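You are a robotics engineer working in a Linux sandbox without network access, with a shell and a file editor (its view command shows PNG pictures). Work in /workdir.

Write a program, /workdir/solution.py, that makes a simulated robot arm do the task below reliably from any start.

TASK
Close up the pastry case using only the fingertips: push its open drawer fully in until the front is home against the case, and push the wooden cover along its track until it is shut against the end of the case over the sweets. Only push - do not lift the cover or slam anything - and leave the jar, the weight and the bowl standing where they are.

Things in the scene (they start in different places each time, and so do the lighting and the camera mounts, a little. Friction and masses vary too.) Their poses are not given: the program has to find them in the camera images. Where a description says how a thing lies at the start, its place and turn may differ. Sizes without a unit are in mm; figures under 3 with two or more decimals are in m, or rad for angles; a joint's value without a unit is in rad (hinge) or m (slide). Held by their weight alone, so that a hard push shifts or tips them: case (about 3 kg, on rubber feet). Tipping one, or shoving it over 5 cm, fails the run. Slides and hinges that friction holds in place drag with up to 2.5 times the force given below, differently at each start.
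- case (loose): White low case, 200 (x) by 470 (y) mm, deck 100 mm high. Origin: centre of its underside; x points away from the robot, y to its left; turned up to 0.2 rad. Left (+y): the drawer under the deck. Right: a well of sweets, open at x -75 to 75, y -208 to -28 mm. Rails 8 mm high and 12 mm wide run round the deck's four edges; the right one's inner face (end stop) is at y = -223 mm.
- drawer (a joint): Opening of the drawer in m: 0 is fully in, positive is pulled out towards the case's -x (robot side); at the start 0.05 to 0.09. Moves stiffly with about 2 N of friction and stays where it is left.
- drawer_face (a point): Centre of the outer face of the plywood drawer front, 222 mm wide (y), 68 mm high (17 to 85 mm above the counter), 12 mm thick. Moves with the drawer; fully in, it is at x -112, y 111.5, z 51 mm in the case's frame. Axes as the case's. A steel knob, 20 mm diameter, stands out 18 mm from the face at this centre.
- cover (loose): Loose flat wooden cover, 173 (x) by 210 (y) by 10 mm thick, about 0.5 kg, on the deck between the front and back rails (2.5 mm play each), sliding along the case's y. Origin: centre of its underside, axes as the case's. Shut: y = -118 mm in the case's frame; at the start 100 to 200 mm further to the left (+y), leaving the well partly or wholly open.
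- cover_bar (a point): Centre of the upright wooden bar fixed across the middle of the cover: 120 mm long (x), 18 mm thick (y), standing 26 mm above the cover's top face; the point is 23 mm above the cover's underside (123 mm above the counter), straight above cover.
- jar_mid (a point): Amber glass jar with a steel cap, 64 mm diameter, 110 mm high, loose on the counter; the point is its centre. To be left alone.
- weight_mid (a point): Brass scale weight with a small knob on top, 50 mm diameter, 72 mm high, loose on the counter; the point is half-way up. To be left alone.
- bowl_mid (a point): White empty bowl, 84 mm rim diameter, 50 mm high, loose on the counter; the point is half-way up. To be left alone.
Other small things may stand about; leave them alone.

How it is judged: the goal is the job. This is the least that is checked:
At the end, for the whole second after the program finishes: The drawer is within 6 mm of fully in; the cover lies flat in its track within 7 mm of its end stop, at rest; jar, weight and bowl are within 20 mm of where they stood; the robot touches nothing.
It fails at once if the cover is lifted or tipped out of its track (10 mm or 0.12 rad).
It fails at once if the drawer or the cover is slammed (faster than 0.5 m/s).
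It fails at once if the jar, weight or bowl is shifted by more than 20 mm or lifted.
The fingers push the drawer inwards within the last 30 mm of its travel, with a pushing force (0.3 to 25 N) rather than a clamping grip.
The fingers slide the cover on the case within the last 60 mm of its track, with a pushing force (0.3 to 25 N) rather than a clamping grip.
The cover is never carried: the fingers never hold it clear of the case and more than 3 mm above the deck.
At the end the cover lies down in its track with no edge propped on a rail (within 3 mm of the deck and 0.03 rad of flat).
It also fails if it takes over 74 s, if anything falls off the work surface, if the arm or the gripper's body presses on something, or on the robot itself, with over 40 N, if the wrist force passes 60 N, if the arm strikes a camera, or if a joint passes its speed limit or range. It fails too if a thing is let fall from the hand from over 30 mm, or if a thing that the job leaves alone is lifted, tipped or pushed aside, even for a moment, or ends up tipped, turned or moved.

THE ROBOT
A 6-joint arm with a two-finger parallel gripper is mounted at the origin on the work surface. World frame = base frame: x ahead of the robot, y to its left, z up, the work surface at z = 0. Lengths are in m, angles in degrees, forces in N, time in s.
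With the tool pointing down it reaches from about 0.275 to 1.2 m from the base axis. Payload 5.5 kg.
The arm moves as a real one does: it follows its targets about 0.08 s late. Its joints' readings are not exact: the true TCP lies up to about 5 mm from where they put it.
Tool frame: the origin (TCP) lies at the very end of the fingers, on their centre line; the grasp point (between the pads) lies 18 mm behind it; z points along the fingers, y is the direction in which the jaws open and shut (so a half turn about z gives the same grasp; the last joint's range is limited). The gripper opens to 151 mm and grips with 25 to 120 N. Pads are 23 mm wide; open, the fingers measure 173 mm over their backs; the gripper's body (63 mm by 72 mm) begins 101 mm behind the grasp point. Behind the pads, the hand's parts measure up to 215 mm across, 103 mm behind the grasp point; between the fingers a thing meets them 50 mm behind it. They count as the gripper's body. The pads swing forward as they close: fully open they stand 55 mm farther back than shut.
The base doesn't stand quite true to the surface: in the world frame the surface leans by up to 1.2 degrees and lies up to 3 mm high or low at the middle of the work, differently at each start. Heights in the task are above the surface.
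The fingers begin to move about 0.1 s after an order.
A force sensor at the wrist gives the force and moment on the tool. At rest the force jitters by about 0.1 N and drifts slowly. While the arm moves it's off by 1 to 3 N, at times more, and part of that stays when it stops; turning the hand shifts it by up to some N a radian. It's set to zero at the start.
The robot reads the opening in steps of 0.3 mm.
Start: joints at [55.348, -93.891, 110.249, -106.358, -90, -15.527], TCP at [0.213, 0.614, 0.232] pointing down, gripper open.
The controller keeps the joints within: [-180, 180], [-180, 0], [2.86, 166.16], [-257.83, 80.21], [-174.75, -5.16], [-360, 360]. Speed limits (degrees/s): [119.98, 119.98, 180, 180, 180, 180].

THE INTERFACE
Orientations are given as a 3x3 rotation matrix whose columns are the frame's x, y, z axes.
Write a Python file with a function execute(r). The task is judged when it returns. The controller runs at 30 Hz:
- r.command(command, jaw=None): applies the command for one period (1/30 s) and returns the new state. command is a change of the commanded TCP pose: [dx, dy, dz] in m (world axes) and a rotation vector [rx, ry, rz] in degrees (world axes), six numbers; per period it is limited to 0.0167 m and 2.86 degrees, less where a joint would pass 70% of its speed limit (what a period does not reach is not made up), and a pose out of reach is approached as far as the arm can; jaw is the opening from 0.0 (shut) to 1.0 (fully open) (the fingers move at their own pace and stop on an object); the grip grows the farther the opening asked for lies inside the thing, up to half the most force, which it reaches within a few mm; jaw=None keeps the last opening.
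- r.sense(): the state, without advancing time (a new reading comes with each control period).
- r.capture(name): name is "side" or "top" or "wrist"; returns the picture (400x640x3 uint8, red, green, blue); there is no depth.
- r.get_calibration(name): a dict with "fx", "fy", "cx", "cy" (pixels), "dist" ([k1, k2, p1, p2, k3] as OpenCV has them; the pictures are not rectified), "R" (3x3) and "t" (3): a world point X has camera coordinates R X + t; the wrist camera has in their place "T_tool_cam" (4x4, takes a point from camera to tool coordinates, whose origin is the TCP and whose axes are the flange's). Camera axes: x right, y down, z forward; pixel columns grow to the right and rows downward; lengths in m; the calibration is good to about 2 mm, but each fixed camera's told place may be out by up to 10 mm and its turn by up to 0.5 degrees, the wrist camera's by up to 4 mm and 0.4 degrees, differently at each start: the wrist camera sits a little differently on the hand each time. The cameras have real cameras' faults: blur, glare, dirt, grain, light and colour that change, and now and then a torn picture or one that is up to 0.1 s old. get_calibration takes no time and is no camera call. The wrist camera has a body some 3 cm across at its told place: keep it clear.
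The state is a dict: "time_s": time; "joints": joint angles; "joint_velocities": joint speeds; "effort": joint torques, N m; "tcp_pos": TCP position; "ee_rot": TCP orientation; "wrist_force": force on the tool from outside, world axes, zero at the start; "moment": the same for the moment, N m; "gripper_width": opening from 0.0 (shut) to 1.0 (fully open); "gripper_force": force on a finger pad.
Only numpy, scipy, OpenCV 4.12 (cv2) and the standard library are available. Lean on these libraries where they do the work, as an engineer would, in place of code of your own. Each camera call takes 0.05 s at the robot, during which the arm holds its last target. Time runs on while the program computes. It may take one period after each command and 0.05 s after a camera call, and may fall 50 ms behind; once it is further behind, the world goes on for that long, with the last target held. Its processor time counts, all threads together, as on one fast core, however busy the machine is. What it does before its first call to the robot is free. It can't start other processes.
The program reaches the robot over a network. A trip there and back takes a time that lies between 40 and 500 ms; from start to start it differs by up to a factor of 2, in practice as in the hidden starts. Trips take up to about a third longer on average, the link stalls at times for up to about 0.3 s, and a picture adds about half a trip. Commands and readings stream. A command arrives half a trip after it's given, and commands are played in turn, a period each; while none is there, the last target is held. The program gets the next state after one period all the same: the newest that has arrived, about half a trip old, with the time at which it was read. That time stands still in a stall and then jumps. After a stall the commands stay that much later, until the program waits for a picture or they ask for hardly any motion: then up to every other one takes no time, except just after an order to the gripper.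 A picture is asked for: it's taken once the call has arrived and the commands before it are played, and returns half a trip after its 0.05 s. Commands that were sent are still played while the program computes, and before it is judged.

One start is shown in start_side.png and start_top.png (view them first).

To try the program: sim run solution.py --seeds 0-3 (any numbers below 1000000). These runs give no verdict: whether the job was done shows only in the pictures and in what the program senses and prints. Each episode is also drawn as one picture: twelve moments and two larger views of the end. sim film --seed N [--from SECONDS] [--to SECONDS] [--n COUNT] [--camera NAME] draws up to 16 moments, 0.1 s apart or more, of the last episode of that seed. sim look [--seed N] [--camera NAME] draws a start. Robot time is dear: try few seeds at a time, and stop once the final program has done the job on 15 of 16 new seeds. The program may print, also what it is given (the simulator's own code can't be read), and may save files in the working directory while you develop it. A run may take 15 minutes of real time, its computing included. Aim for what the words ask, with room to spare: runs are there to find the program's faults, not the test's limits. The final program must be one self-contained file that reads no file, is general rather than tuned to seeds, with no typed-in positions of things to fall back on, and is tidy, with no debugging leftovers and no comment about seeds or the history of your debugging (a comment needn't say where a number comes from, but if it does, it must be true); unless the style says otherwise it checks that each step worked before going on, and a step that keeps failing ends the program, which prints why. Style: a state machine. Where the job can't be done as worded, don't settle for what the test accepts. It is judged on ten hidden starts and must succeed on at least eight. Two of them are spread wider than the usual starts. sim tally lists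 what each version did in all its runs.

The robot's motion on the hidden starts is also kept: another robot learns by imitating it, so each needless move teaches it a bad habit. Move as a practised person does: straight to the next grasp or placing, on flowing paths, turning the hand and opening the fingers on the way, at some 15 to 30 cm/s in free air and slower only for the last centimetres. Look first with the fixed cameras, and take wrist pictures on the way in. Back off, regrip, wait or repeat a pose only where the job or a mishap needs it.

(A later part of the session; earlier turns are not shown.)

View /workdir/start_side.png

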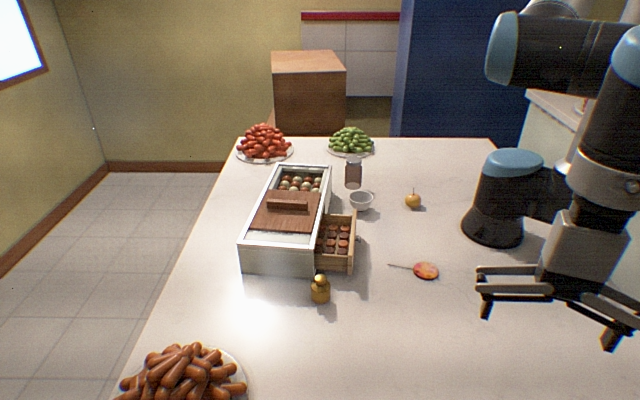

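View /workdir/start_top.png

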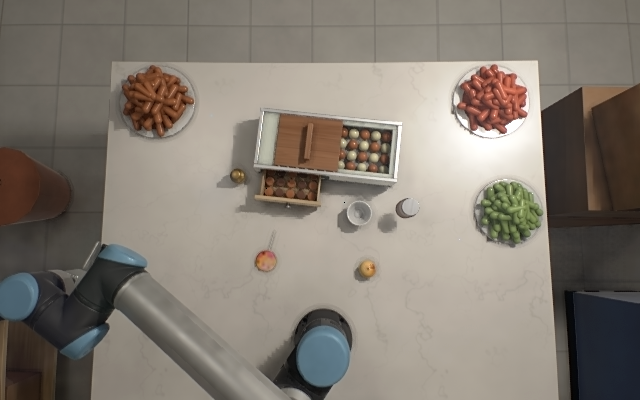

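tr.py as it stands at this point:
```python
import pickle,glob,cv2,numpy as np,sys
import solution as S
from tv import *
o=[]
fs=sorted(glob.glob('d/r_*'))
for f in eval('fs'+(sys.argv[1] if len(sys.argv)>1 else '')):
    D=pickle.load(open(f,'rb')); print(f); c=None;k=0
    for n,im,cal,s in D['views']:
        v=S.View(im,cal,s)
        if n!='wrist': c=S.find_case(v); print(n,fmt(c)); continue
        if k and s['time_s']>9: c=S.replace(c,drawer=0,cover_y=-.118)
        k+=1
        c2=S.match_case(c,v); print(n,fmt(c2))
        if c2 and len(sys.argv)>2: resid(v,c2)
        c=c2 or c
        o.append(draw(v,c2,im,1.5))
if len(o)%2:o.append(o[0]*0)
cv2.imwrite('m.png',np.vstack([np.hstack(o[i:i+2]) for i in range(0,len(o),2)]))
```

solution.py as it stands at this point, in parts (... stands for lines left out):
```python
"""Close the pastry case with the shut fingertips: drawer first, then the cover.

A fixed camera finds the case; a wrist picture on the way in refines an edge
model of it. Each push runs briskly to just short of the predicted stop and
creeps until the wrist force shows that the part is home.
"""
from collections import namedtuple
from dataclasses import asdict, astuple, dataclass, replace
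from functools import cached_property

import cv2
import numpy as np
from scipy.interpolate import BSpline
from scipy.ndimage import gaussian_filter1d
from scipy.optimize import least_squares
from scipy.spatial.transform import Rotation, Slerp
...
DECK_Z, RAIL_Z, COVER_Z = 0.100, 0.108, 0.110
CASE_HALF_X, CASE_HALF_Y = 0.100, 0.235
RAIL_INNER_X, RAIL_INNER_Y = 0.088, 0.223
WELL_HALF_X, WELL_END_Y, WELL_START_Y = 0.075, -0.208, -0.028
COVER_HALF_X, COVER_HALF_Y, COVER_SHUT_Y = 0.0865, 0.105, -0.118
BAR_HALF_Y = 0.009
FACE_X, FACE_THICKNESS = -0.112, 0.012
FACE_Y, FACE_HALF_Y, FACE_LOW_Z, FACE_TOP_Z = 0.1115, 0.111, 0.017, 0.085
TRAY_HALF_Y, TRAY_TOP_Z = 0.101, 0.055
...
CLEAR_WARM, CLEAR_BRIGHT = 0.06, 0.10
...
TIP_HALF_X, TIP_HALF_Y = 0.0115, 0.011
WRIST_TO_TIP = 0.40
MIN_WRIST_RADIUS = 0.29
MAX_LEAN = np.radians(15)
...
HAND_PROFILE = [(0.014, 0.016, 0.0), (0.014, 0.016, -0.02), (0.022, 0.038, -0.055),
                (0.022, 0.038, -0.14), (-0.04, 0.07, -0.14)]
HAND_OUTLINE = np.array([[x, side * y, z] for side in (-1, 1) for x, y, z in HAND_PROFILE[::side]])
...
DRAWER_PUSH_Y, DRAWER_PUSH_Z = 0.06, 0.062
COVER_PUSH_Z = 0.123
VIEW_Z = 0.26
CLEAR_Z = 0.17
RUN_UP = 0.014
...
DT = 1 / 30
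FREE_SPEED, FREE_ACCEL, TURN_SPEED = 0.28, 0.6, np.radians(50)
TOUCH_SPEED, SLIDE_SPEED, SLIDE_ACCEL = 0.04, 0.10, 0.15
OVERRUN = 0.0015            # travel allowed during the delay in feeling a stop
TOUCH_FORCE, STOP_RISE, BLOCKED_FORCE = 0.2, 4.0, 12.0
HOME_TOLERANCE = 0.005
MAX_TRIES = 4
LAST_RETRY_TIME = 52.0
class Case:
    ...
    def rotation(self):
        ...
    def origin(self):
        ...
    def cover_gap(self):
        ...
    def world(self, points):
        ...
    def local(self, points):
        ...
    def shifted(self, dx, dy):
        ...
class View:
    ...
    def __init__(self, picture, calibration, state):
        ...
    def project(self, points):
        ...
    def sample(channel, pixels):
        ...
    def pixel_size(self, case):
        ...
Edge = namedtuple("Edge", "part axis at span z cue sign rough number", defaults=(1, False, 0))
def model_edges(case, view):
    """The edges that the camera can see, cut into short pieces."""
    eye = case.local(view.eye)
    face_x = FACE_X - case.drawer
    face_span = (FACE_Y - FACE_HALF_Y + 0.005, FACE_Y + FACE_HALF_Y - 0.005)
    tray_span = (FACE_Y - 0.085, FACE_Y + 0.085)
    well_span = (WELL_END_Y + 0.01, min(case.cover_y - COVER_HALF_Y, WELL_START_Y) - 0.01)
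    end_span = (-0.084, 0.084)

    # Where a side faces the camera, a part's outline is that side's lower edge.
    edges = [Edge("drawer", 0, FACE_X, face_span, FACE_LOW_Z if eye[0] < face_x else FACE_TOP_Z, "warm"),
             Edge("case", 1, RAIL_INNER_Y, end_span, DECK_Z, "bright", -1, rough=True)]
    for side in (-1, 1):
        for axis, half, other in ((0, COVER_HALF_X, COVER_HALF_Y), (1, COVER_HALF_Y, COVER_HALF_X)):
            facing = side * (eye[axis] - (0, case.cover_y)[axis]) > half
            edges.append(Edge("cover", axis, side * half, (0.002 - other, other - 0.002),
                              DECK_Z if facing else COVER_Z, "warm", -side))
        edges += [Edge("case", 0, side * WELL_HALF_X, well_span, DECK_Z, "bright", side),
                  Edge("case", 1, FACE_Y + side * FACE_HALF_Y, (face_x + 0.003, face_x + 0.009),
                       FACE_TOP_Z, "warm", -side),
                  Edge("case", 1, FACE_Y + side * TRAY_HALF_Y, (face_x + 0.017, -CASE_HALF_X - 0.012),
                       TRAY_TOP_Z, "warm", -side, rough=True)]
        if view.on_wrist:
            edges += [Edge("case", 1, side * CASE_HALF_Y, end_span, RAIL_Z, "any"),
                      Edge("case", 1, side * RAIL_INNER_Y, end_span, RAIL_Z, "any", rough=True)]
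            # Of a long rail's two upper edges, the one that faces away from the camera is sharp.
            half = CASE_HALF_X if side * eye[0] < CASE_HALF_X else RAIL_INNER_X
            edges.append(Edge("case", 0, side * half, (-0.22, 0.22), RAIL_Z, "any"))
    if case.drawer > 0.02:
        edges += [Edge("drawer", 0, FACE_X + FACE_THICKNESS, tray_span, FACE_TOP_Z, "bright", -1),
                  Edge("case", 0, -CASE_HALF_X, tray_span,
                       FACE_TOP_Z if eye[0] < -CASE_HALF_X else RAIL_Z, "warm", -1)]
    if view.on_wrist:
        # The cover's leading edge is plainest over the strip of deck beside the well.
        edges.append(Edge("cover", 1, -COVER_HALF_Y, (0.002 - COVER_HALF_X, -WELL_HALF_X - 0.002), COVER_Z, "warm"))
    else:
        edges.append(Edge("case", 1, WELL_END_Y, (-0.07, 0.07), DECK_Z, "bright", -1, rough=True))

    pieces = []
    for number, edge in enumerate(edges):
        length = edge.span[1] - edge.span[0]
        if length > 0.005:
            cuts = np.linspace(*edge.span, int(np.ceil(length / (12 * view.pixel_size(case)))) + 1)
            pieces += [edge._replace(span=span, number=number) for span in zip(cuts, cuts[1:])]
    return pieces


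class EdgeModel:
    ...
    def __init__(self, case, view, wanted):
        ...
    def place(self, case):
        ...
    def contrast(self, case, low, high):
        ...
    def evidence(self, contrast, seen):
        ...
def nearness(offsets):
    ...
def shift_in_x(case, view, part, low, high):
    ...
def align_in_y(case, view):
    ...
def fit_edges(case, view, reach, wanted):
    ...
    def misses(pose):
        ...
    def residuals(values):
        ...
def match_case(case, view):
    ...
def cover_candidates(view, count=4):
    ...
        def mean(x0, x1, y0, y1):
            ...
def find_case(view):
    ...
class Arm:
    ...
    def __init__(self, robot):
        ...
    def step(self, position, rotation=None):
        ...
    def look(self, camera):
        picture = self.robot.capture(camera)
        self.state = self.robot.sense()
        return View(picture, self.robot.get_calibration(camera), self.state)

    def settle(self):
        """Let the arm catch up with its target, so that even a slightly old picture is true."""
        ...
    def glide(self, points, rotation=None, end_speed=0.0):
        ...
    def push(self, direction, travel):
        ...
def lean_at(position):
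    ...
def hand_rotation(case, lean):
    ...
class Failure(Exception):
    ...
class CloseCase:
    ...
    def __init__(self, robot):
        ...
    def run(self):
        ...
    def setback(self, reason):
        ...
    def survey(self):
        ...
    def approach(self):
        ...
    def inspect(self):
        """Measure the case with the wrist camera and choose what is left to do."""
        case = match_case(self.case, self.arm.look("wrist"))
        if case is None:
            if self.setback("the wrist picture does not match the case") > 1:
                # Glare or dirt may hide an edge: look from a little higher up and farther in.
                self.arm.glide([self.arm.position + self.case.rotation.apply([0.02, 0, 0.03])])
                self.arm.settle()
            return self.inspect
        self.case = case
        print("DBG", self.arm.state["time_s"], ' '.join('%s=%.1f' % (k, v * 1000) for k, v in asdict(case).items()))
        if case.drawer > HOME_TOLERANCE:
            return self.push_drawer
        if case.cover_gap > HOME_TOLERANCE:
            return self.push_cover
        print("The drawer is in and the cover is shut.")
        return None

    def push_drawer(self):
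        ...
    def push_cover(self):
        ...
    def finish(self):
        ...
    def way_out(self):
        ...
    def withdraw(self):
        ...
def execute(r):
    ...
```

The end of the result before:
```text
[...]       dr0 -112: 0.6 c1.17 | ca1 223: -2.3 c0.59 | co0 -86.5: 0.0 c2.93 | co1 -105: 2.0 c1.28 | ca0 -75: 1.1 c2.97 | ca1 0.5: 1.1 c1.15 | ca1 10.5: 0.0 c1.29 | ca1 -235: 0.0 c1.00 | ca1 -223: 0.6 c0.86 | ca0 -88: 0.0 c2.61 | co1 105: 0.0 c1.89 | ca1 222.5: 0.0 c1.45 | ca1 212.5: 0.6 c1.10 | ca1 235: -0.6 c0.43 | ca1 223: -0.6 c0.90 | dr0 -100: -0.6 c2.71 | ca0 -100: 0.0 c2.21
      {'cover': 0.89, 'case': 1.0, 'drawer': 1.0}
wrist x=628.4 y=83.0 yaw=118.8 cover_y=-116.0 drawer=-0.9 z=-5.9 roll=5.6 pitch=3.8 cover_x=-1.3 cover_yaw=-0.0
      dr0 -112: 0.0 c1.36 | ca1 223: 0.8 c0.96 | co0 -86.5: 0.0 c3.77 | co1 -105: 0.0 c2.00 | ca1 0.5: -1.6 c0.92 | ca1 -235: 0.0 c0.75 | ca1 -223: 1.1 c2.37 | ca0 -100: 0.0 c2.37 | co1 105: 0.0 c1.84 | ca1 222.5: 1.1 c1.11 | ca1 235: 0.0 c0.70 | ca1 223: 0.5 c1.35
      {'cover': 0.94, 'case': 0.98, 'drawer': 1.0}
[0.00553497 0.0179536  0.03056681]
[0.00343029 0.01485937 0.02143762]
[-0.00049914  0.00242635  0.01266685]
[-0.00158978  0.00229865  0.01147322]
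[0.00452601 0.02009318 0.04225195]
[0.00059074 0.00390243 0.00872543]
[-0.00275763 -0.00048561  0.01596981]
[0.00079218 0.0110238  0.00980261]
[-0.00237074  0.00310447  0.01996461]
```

```bash
cd /workdir; python3 - <<'E'
import re
s=open('solution.py').read()
def rep(a,b):
    global s
    assert s.count(a)==1,a
    s=s.replace(a,b)
s=re.sub(r'.*print\("DBG.*\n','',s)
rep("asdict, astuple","astuple")
rep('''        self.state = self.robot.sense()
        return View''','''        self.state = self.robot.sense()
        # The arm stands still for a picture, so its readings show where its target really is.
        self.position = np.array(self.state["tcp_pos"], float)
        self.rotation = Rotation.from_matrix(self.state["ee_rot"])
        return View''')
rep('''print("The drawer is in and the cover is shut.")''','''print(f"Shut: the wrist camera puts the drawer {case.drawer * 1000:.1f} mm "
              f"and the cover {case.cover_gap * 1000:.1f} mm from home.")''')
open('solution.py','w').write(s)
E
sed -i 's/S.asdict(c)/__import__("dataclasses").asdict(c)/' tv.py; sed -n 1,62p solution.py; sed -n '/^# -* motion/,$p' solution.py; awk 'length>115{print FNR": "length}' solution.py
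```

```text
"""Close the pastry case with the shut fingertips: drawer first, then the cover.

A fixed camera finds the case; a wrist picture on the way in refines an edge
model of it. Each push runs briskly to just short of the predicted stop and
creeps until the wrist force shows that the part is home.
"""
from collections import namedtuple
from dataclasses import astuple, dataclass, replace
from functools import cached_property

import cv2
import numpy as np
from scipy.interpolate import BSpline
from scipy.ndimage import gaussian_filter1d
from scipy.optimize import least_squares
from scipy.spatial.transform import Rotation, Slerp

# The case, in its own frame (m).
DECK_Z, RAIL_Z, COVER_Z = 0.100, 0.108, 0.110
CASE_HALF_X, CASE_HALF_Y = 0.100, 0.235
RAIL_INNER_X, RAIL_INNER_Y = 0.088, 0.223
WELL_HALF_X, WELL_END_Y, WELL_START_Y = 0.075, -0.208, -0.028
COVER_HALF_X, COVER_HALF_Y, COVER_SHUT_Y = 0.0865, 0.105, -0.118
BAR_HALF_Y = 0.009
FACE_X, FACE_THICKNESS = -0.112, 0.012
FACE_Y, FACE_HALF_Y, FACE_LOW_Z, FACE_TOP_Z = 0.1115, 0.111, 0.017, 0.085
TRAY_HALF_Y, TRAY_TOP_Z = 0.101, 0.055

# The step per pixel of a clear edge, in log warmth and log brightness.
CLEAR_WARM, CLEAR_BRIGHT = 0.06, 0.10

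# The hand (m).
TIP_HALF_X, TIP_HALF_Y = 0.0115, 0.011
WRIST_TO_TIP = 0.40
MIN_WRIST_RADIUS = 0.29
MAX_LEAN = np.radians(15)
# The shut hand as the wrist camera sees it: (x, half width, z) in the tool's frame.
HAND_PROFILE = [(0.014, 0.016, 0.0), (0.014, 0.016, -0.02), (0.022, 0.038, -0.055),
                (0.022, 0.038, -0.14), (-0.04, 0.07, -0.14)]
HAND_OUTLINE = np.array([[x, side * y, z] for side in (-1, 1) for x, y, z in HAND_PROFILE[::side]])

# Where the fingertips work, in the case's frame (m).
DRAWER_PUSH_Y, DRAWER_PUSH_Z = 0.06, 0.062
COVER_PUSH_Z = 0.123
VIEW_Z = 0.26
CLEAR_Z = 0.17
RUN_UP = 0.014

# Motion (s, m, N).
DT = 1 / 30
FREE_SPEED, FREE_ACCEL, TURN_SPEED = 0.28, 0.6, np.radians(50)
TOUCH_SPEED, SLIDE_SPEED, SLIDE_ACCEL = 0.04, 0.10, 0.15
OVERRUN = 0.0015            # travel allowed during the delay in feeling a stop
TOUCH_FORCE, STOP_RISE, BLOCKED_FORCE = 0.2, 4.0, 12.0
HOME_TOLERANCE = 0.005
MAX_TRIES = 4
LAST_RETRY_TIME = 52.0


# ---------------------------------------------------------------- perception

@dataclass(frozen=True)
# -------------------------------------------------------------------- motion

class Arm:
    """Streams TCP targets to the robot, with the fingers shut."""

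    def __init__(self, robot):
        self.robot = robot
        self.state = robot.sense()
        self.position = np.array(self.state["tcp_pos"], float)
        self.rotation = Rotation.from_matrix(self.state["ee_rot"])

    def step(self, position, rotation=None):
        rotation = self.rotation if rotation is None else rotation
        turn = (rotation * self.rotation.inv()).as_rotvec(degrees=True)
        self.state = self.robot.command(np.r_[position - self.position, turn], jaw=0.0)
        self.position, self.rotation = np.array(position), rotation

    def look(self, camera):
        picture = self.robot.capture(camera)
        self.state = self.robot.sense()
        # The arm stands still for a picture, so its readings show where its target really is.
        self.position = np.array(self.state["tcp_pos"], float)
        self.rotation = Rotation.from_matrix(self.state["ee_rot"])
        return View(picture, self.robot.get_calibration(camera), self.state)

    def settle(self):
        """Let the arm catch up with its target, so that even a slightly old picture is true."""
        for _ in range(5):
            self.step(self.position)

    def glide(self, points, rotation=None, end_speed=0.0):
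        """Follow a smooth curve that rounds off the corners of `points` and ends on the last."""
        points = np.vstack([self.position, points])
        degree = min(2, len(points) - 1)
        knots = np.r_[[0] * degree, np.linspace(0, 1, len(points) - degree + 1), [1] * degree]
        path = BSpline(knots, points, degree)(np.linspace(0, 1, 300))
        chords = np.diff(path, axis=0)
        ds = np.maximum(np.linalg.norm(chords, axis=1), 1e-9)
        distance = np.r_[0, np.cumsum(ds)]
        rotation = self.rotation if rotation is None else rotation
        angle = (rotation * self.rotation.inv()).magnitude()

        # The fastest speeds that respect the limits in bends, in turning and in acceleration.
        bend = np.linalg.norm(np.diff(chords / ds[:, None], axis=0), axis=1) / ds[1:]
        top_speed = min(FREE_SPEED, TURN_SPEED * distance[-1] / max(angle, 1e-6))
        speed = np.r_[0, np.minimum(top_speed, np.sqrt(FREE_ACCEL / (bend + 1e-6))), end_speed]
        gaps = np.abs(distance[:, None] - distance)
        speed = np.sqrt((speed ** 2 + 2 * FREE_ACCEL * gaps).min(axis=1))
        times = np.r_[0, np.cumsum(2 * ds / (speed[:-1] + speed[1:]))]

        turning = Slerp([0, 1], Rotation.concatenate([self.rotation, rotation]))
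        for t in np.linspace(0, times[-1], max(2, int(np.ceil(times[-1] / DT))) + 1)[1:]:
            s = np.interp(t, times, distance)
            self.step(np.array([np.interp(s, distance, c) for c in path.T]), turning(s / distance[-1]))

    def push(self, direction, travel):
        """Push on from RUN_UP before a part that has `travel` to go. True if it stops where it should.

        Readings arrive late, so the hand slows down by prediction and creeps the last millimetres.
        Feeling the first touch ties the prediction to the arm's own readings and shortens the creep.
        """
        start = self.position.copy()
        home, doubt = RUN_UP + travel, 0.007
        sent, speed = 0.0, TOUCH_SPEED
        free, sliding, touch, last_reached = [], [], None, -np.inf
        delay, sent_log = 0.5, [0.0]
        while True:
            reached = (self.state["tcp_pos"] - start) @ direction
            force = -self.state["wrist_force"] @ direction
            if reached < RUN_UP - 0.008 or not free:
                free.append(force)
            load = force - np.median(free[-6:])

            if touch is None and self.state["gripper_force"] > TOUCH_FORCE:
                touch, spread = (reached + last_reached) / 2, (reached - last_reached) / 2
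                if abs(touch - RUN_UP) < 0.007 and spread < 0.004:
                    home, doubt = touch + travel, 0.0015 + spread
            last_reached = reached
            if 0.002 < reached < home - doubt:
                delay += 0.2 * ((len(sent_log) - np.searchsorted(sent_log, reached)) * DT - delay)

            near_home = reached > home - 0.009
            drag = np.median(sliding[-20:]) if sliding else 0.0
            if load > BLOCKED_FORCE or (near_home and len(sliding) > 3 and load > drag + STOP_RISE):
                return abs(reached - home) < doubt + HOME_TOLERANCE
            if reached > RUN_UP + 0.002:
                sliding.append(load)
            limit = home + 0.012
            if reached > limit - 0.001:
                return False

            creep = np.clip(OVERRUN / delay, 0.0025, 0.008)
            braking = np.sqrt(creep ** 2 + 2 * SLIDE_ACCEL * max(home - doubt - sent - speed * DT, 0))
            cruise = TOUCH_SPEED if sent < RUN_UP + 0.006 else SLIDE_SPEED
            speed = min(speed + 2 * SLIDE_ACCEL * DT, cruise, braking)
            sent = min(sent + speed * DT, limit)
            sent_log.append(sent)
            self.step(start + direction * sent)


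def lean_at(position):
    """How far the hand leans so that the fingertips lead; less where the arm is folded tight."""
    return np.clip((np.hypot(*position[:2]) - MIN_WRIST_RADIUS) / WRIST_TO_TIP, 0, MAX_LEAN)


def hand_rotation(case, lean):
    """Fingers down, jaws along the case's y, the wrist camera on the far side."""
    return case.rotation * Rotation.from_euler("xy", [np.pi, -lean])


# ------------------------------------------------------------- state machine

class Failure(Exception):
    """A step kept failing."""


class CloseCase:
    """Each state is a method that does its step, checks it and returns the next state."""

    def __init__(self, robot):
        self.arm = Arm(robot)
        self.case = None
        self.setbacks = {}

    def run(self):
        state = self.survey
        while state is not None:
            state = state()

    def setback(self, reason):
        """Count a failed try; returns how often this one has happened."""
        self.setbacks[reason] = self.setbacks.get(reason, 0) + 1
        if self.setbacks[reason] >= MAX_TRIES or self.arm.state["time_s"] > LAST_RETRY_TIME:
            raise Failure(f"{reason} (tries: {self.setbacks[reason]})")
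        print(f"Trying again: {reason}")
        return self.setbacks[reason]

    def survey(self):
        for camera in ("top", "side"):
            self.case = find_case(self.arm.look(camera))
            if self.case is not None:
                return self.approach
        self.setback("the fixed cameras do not show the case")
        return self.survey

    def approach(self):
        above = self.case.world([FACE_X - self.case.drawer - 0.015, DRAWER_PUSH_Y, VIEW_Z])
        self.arm.glide([above], hand_rotation(self.case, lean_at(above)))
        self.arm.settle()
        return self.inspect

    def inspect(self):
        """Measure the case with the wrist camera and choose what is left to do."""
        case = match_case(self.case, self.arm.look("wrist"))
        if case is None:
            if self.setback("the wrist picture does not match the case") > 1:
                # Glare or dirt may hide an edge: look from a little higher up and farther in.
                self.arm.glide([self.arm.position + self.case.rotation.apply([0.02, 0, 0.03])])
                self.arm.settle()
            return self.inspect
        self.case = case
        if case.drawer > HOME_TOLERANCE:
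            return self.push_drawer
        if case.cover_gap > HOME_TOLERANCE:
            return self.push_cover
        print(f"Shut: the wrist camera puts the drawer {case.drawer * 1000:.1f} mm "
              f"and the cover {case.cover_gap * 1000:.1f} mm from home.")
        return None

    def push_drawer(self):
        case, arm = self.case, self.arm
        x = FACE_X - case.drawer - TIP_HALF_X - RUN_UP
        path = case.world([[x - 0.012, DRAWER_PUSH_Y, 0.13], [x - 0.012, DRAWER_PUSH_Y, DRAWER_PUSH_Z],
                           [x, DRAWER_PUSH_Y, DRAWER_PUSH_Z]])
        arm.glide(path, hand_rotation(case, lean_at(path[1])), end_speed=TOUCH_SPEED)
        home = arm.push(case.rotation.apply([1, 0, 0]), case.drawer)
        self.case = replace(case, drawer=0.0)
        if not home:
            self.withdraw()
            self.setback("the drawer did not stop where it should")
            return self.inspect
        return self.push_cover if case.cover_gap > HOME_TOLERANCE else self.finish

    def push_cover(self):
        case, arm = self.case, self.arm
        x, y = case.cover_x, case.cover_y + BAR_HALF_Y + TIP_HALF_Y + RUN_UP
        path = case.world([[x, y + 0.012, CLEAR_Z], [x, y + 0.012, COVER_PUSH_Z], [x, y, COVER_PUSH_Z]])
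        arm.glide(self.way_out() + list(path), end_speed=TOUCH_SPEED)
        home = arm.push(case.rotation.apply([0, -1, 0]), case.cover_gap)
        self.case = replace(case, cover_y=COVER_SHUT_Y)
        if not home:
            self.withdraw()
            self.setback("the cover did not stop where it should")
            return self.inspect
        return self.finish

    def finish(self):
        self.withdraw()
        return self.inspect

    def way_out(self):
        """Points that take the fingertips off what they pushed and up clear of the case."""
        x, y, z = self.case.local(self.arm.position)
        if z > CLEAR_Z - 0.01:
            return []
        x, y = (x - 0.015, y) if z < DECK_Z else (x, y + 0.012)
        return list(self.case.world([[x, y, z], [x, y, CLEAR_Z]]))

    def withdraw(self):
        """Rise to where the wrist camera sees both the drawer and the cover."""
        self.arm.glide(self.way_out() + [self.case.world([-0.11, -0.02, VIEW_Z])])
        self.arm.settle()


def execute(r):
    try:
        CloseCase(r).run()
    except Failure as failure:
        print(f"Stopped: {failure}")
182: 116
```

```bash
cd /workdir; python3 - <<'E'
s=open('solution.py').read()
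def rep(a,b):
    global s
    assert s.count(a)==1,a
    s=s.replace(a,b)
rep('''            if reached > limit - 0.001:
''','''            if reached > limit - 0.001 or sent_log.count(limit) * DT > 2.0:
''')
rep('''        self.setbacks = {}
''','''        self.felt_shut = False
        self.setbacks = {}
''')
rep('''        if case.drawer > HOME_TOLERANCE:
            return self.push_drawer
        if case.cover_gap > HOME_TOLERANCE:
            return self.push_cover
        print(f"Shut: the wrist camera puts the drawer {case.drawer * 1000:.1f} mm "
              f"and the cover {case.cover_gap * 1000:.1f} mm from home.")
        return None
''','''        if max(case.drawer, case.cover_gap) <= HOME_TOLERANCE:
            print(f"Shut: the wrist camera puts the drawer {case.drawer * 1000:.1f} mm "
                  f"and the cover {case.cover_gap * 1000:.1f} mm from home.")
            return None
        if self.felt_shut:
            self.felt_shut = False
            self.setback("the case felt shut but looks open")
        return self.push_drawer if case.drawer > HOME_TOLERANCE else self.push_cover
''')
rep('''    def finish(self):
''','''    def finish(self):
        self.felt_shut = True
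''')
rep('''(0.002 - COVER_HALF_X, -WELL_HALF_X - 0.002), COVER_Z, "warm"))''','''(0.002 - COVER_HALF_X, -WELL_HALF_X - 0.002),
                          COVER_Z, "warm"))''')
open('solution.py','w').write(s)
E
python3 -c "import solution"; sim run solution.py --seeds 100-107
```

```text
seed 100: ran (18.39 s, 0.29 s of it while the program computed)
  peaks (forces smoothed over 0.04 s; joint_speed as a share of its limit): {'wrist_N': 21.05, 'joint_speed': 0.37}
  printed:
    Shut: the wrist camera puts the drawer 1.0 mm and the cover 0.7 mm from home.
seed 101: ran (16.91 s, 0.24 s of it while the program computed)
  peaks (forces smoothed over 0.04 s; joint_speed as a share of its limit): {'wrist_N': 18.74, 'joint_speed': 0.29}
  printed:
    Shut: the wrist camera puts the drawer -0.7 mm and the cover 2.2 mm from home.
seed 102: ran (17.77 s, 0.15 s of it while the program computed)
  peaks (forces smoothed over 0.04 s; joint_speed as a share of its limit): {'wrist_N': 15.86, 'joint_speed': 0.28}
  printed:
    Shut: the wrist camera puts the drawer 0.7 mm and the cover 1.7 mm from home.
seed 103: ran (16.71 s, 0.18 s of it while the program computed)
  peaks (forces smoothed over 0.04 s; joint_speed as a share of its limit): {'wrist_N': 21.8, 'joint_speed': 0.39}
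  printed:
    Shut: the wrist camera puts the drawer -2.1 mm and the cover 0.5 mm from home.
seed 104: ran (15.81 s, 0.22 s of it while the program computed)
  peaks (forces smoothed over 0.04 s; joint_speed as a share of its limit): {'wrist_N': 12.62, 'joint_speed': 0.27}
  printed:
    Shut: the wrist camera puts the drawer -0.8 mm and the cover 0.8 mm from home.
seed 105: ran (18.04 s, 0.17 s of it while the program computed)
  peaks (forces smoothed over 0.04 s; joint_speed as a share of its limit): {'wrist_N': 16.06, 'joint_speed': 0.35}
  printed:
    Shut: the wrist camera puts the drawer -0.2 mm and the cover 1.4 mm from home.
seed 106: ran (17.57 s, 0.2 s of it while the program computed)
  peaks (forces smoothed over 0.04 s; joint_speed as a share of its limit): {'wrist_N': 17.75, 'joint_speed': 0.34}
  printed:
    Shut: the wrist camera puts the drawer 0.1 mm and the cover -0.0 mm from home.
seed 107: ran (16.03 s, 0.21 s of it while the program computed)
  peaks (forces smoothed over 0.04 s; joint_speed as a share of its limit): {'wrist_N': 15.56, 'joint_speed': 0.43}
  printed:
    Shut: the wrist camera puts the drawer -0.4 mm and the cover 1.2 mm from home.
seed 100 drawn, picture: /workdir/pics/film_20_100.png
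seed 101 drawn, picture: /workdir/pics/film_20_101.png
seed 102 drawn, picture: /workdir/pics/film_20_102.png
seed 103 drawn, picture: /workdir/pics/film_20_103.png
seed 104 drawn, picture: /workdir/pics/film_20_104.png
seed 105 drawn, picture: /workdir/pics/film_20_105.png
seed 106 drawn, picture: /workdir/pics/film_20_106.png
seed 107 drawn, picture: /workdir/pics/film_20_107.png
8 run
```

```bash
cd /workdir; cat > ends.py <<'E'
import cv2,glob,sys,numpy as np
o=[]
for s in range(int(sys.argv[1]),int(sys.argv[1])+8):
    im=cv2.imread(glob.glob(f'pics/film_*_{s}.png')[0])
    a=np.vstack([cv2.resize(im[40:190,60:240],None,fx=1.5,fy=1.5),cv2.resize(im[490:640,960:1140],None,fx=1.5,fy=1.5)])
    o.append(np.hstack([a,im[675:1125,:600]]))
cv2.imwrite('m.png',np.vstack([np.hstack(o[i:i+2]) for i in range(0,8,2)]))
E
python3 ends.py 100; sim film --seed 103 --from 9 --to 15 --n 12 --camera wrist
```

View /workdir/m.png

```text
picture: /workdir/pics/part_1_103.png
```

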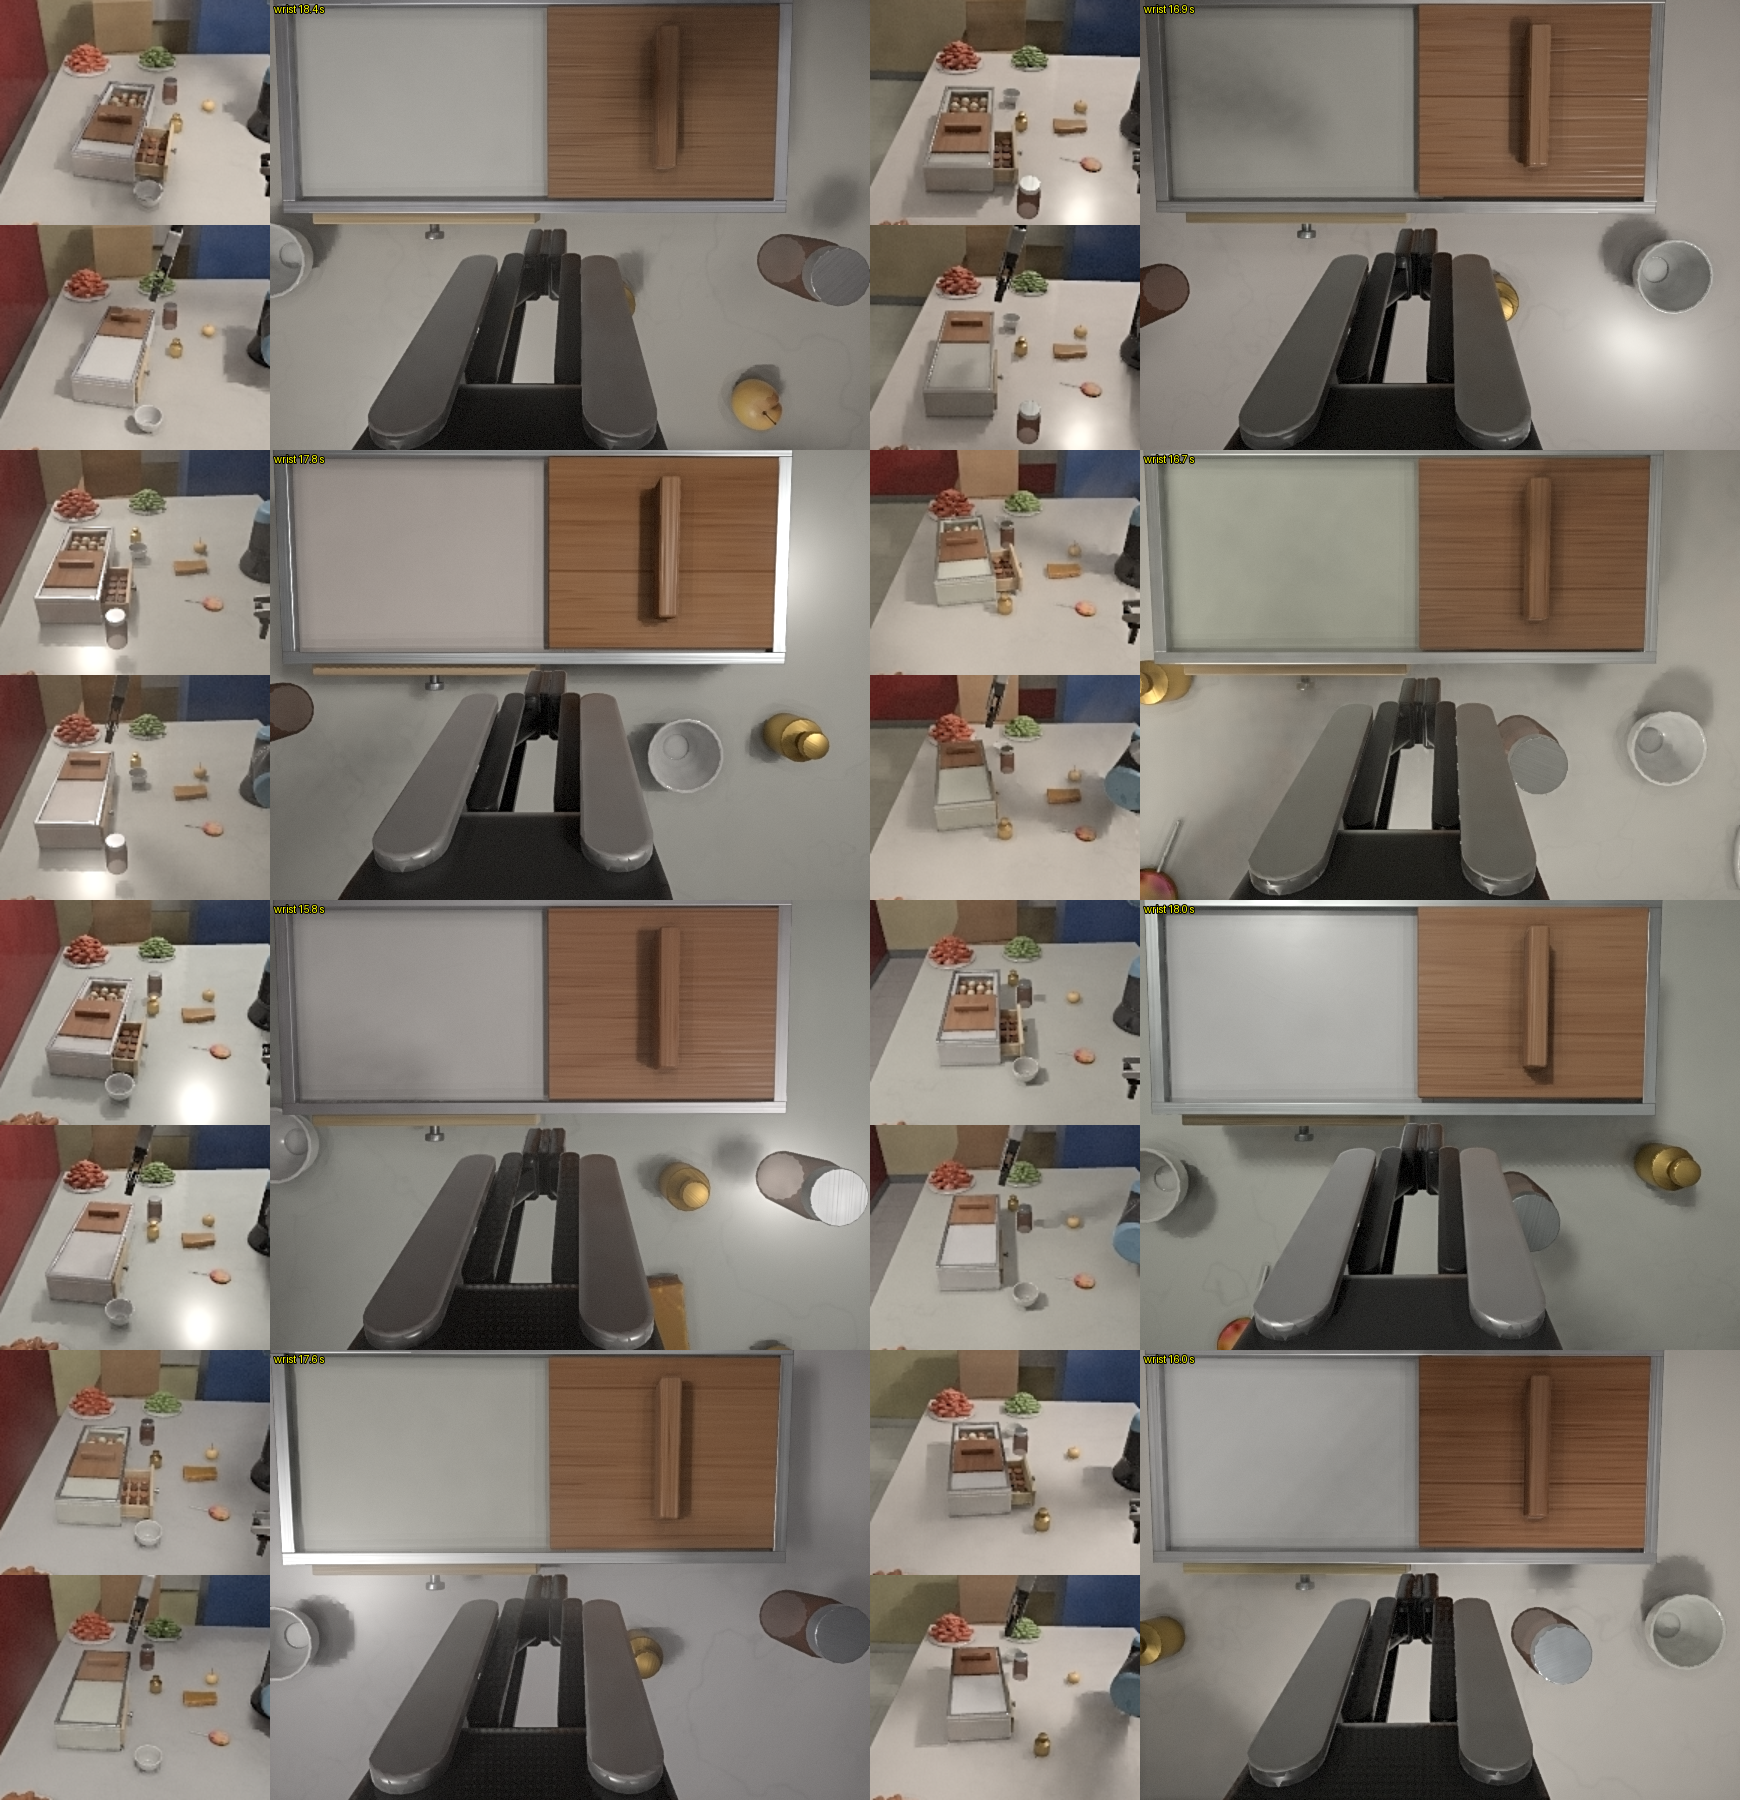

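```bash
cd /workdir; sim run solution.py --seeds 108-115 | grep -v drawn; python3 ends.py 108; sim tally
```

View /workdir/m.png

View /workdir/pics/part_1_103.png

```text
seed 108: ran (15.82 s, 0.25 s of it while the program computed)
  peaks (forces smoothed over 0.04 s; joint_speed as a share of its limit): {'wrist_N': 29.51, 'joint_speed': 0.31}
  printed:
    Shut: the wrist camera puts the drawer -0.7 mm and the cover 2.0 mm from home.
seed 109: ran (15.77 s, 0.23 s of it while the program computed)
  peaks (forces smoothed over 0.04 s; joint_speed as a share of its limit): {'wrist_N': 30.33, 'joint_speed': 0.4}
  printed:
    Shut: the wrist camera puts the drawer -1.5 mm and the cover 2.9 mm from home.
seed 110: ran (16.17 s, 0.22 s of it while the program computed)
  peaks (forces smoothed over 0.04 s; joint_speed as a share of its limit): {'wrist_N': 22.0, 'joint_speed': 0.31}
  printed:
    Shut: the wrist camera puts the drawer -0.4 mm and the cover 2.0 mm from home.
seed 111: ran (18.18 s, 0.13 s of it while the program computed)
  peaks (forces smoothed over 0.04 s; joint_speed as a share of its limit): {'wrist_N': 19.01, 'joint_speed': 0.42}
  printed:
    Shut: the wrist camera puts the drawer 0.4 mm and the cover 1.6 mm from home.
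seed 112: ran (16.19 s, 0.23 s of it while the program computed)
  peaks (forces smoothed over 0.04 s; joint_speed as a share of its limit): {'wrist_N': 27.1, 'joint_speed': 0.41}
  printed:
    Shut: the wrist camera puts the drawer -2.1 mm and the cover 1.2 mm from home.
seed 113: ran (15.98 s, 0.22 s of it while the program computed)
  peaks (forces smoothed over 0.04 s; joint_speed as a share of its limit): {'wrist_N': 12.79, 'joint_speed': 0.37}
  printed:
    Shut: the wrist camera puts the drawer -1.0 mm and the cover -0.3 mm from home.
seed 114: ran (15.7 s, 0.19 s of it while the program computed)
  peaks (forces smoothed over 0.04 s; joint_speed as a share of its limit): {'wrist_N': 15.89, 'joint_speed': 0.47}
  printed:
    Shut: the wrist camera puts the drawer -1.7 mm and the cover 0.9 mm from home.
seed 115: ran (19.04 s, 0.42 s of it while the program computed)
  peaks (forces smoothed over 0.04 s; joint_speed as a share of its limit): {'wrist_N': 15.58, 'joint_speed': 0.36}
  printed:
    Shut: the wrist camera puts the drawer -1.7 mm and the cover 1.4 mm from home.
8 run
version 1, grab.py: 1 runs, on seeds 0; peak wrist force 0 N, highest fall 0 mm, largest shift of a thing to be left alone 0 mm
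version 2, ex1.py: 2 runs, on seeds 1-2; peak wrist force 22 N, highest fall 0 mm, largest shift of a thing to be left alone 0 mm
version 3, run_dev.py: 3 runs, on seeds 0,9,11; peak wrist force 23 N, highest fall 0 mm, largest shift of a thing to be left alone 0 mm
version 4, run_dev.py: 6 runs, on seeds 3-8; peak wrist force 20 N, highest fall 0 mm, largest shift of a thing to be left alone 0 mm
version 5, solution.py as it stands: 16 runs, on seeds 100-115; peak wrist force 30 N, highest fall 0 mm, largest shift of a thing to be left alone 0 mm
```

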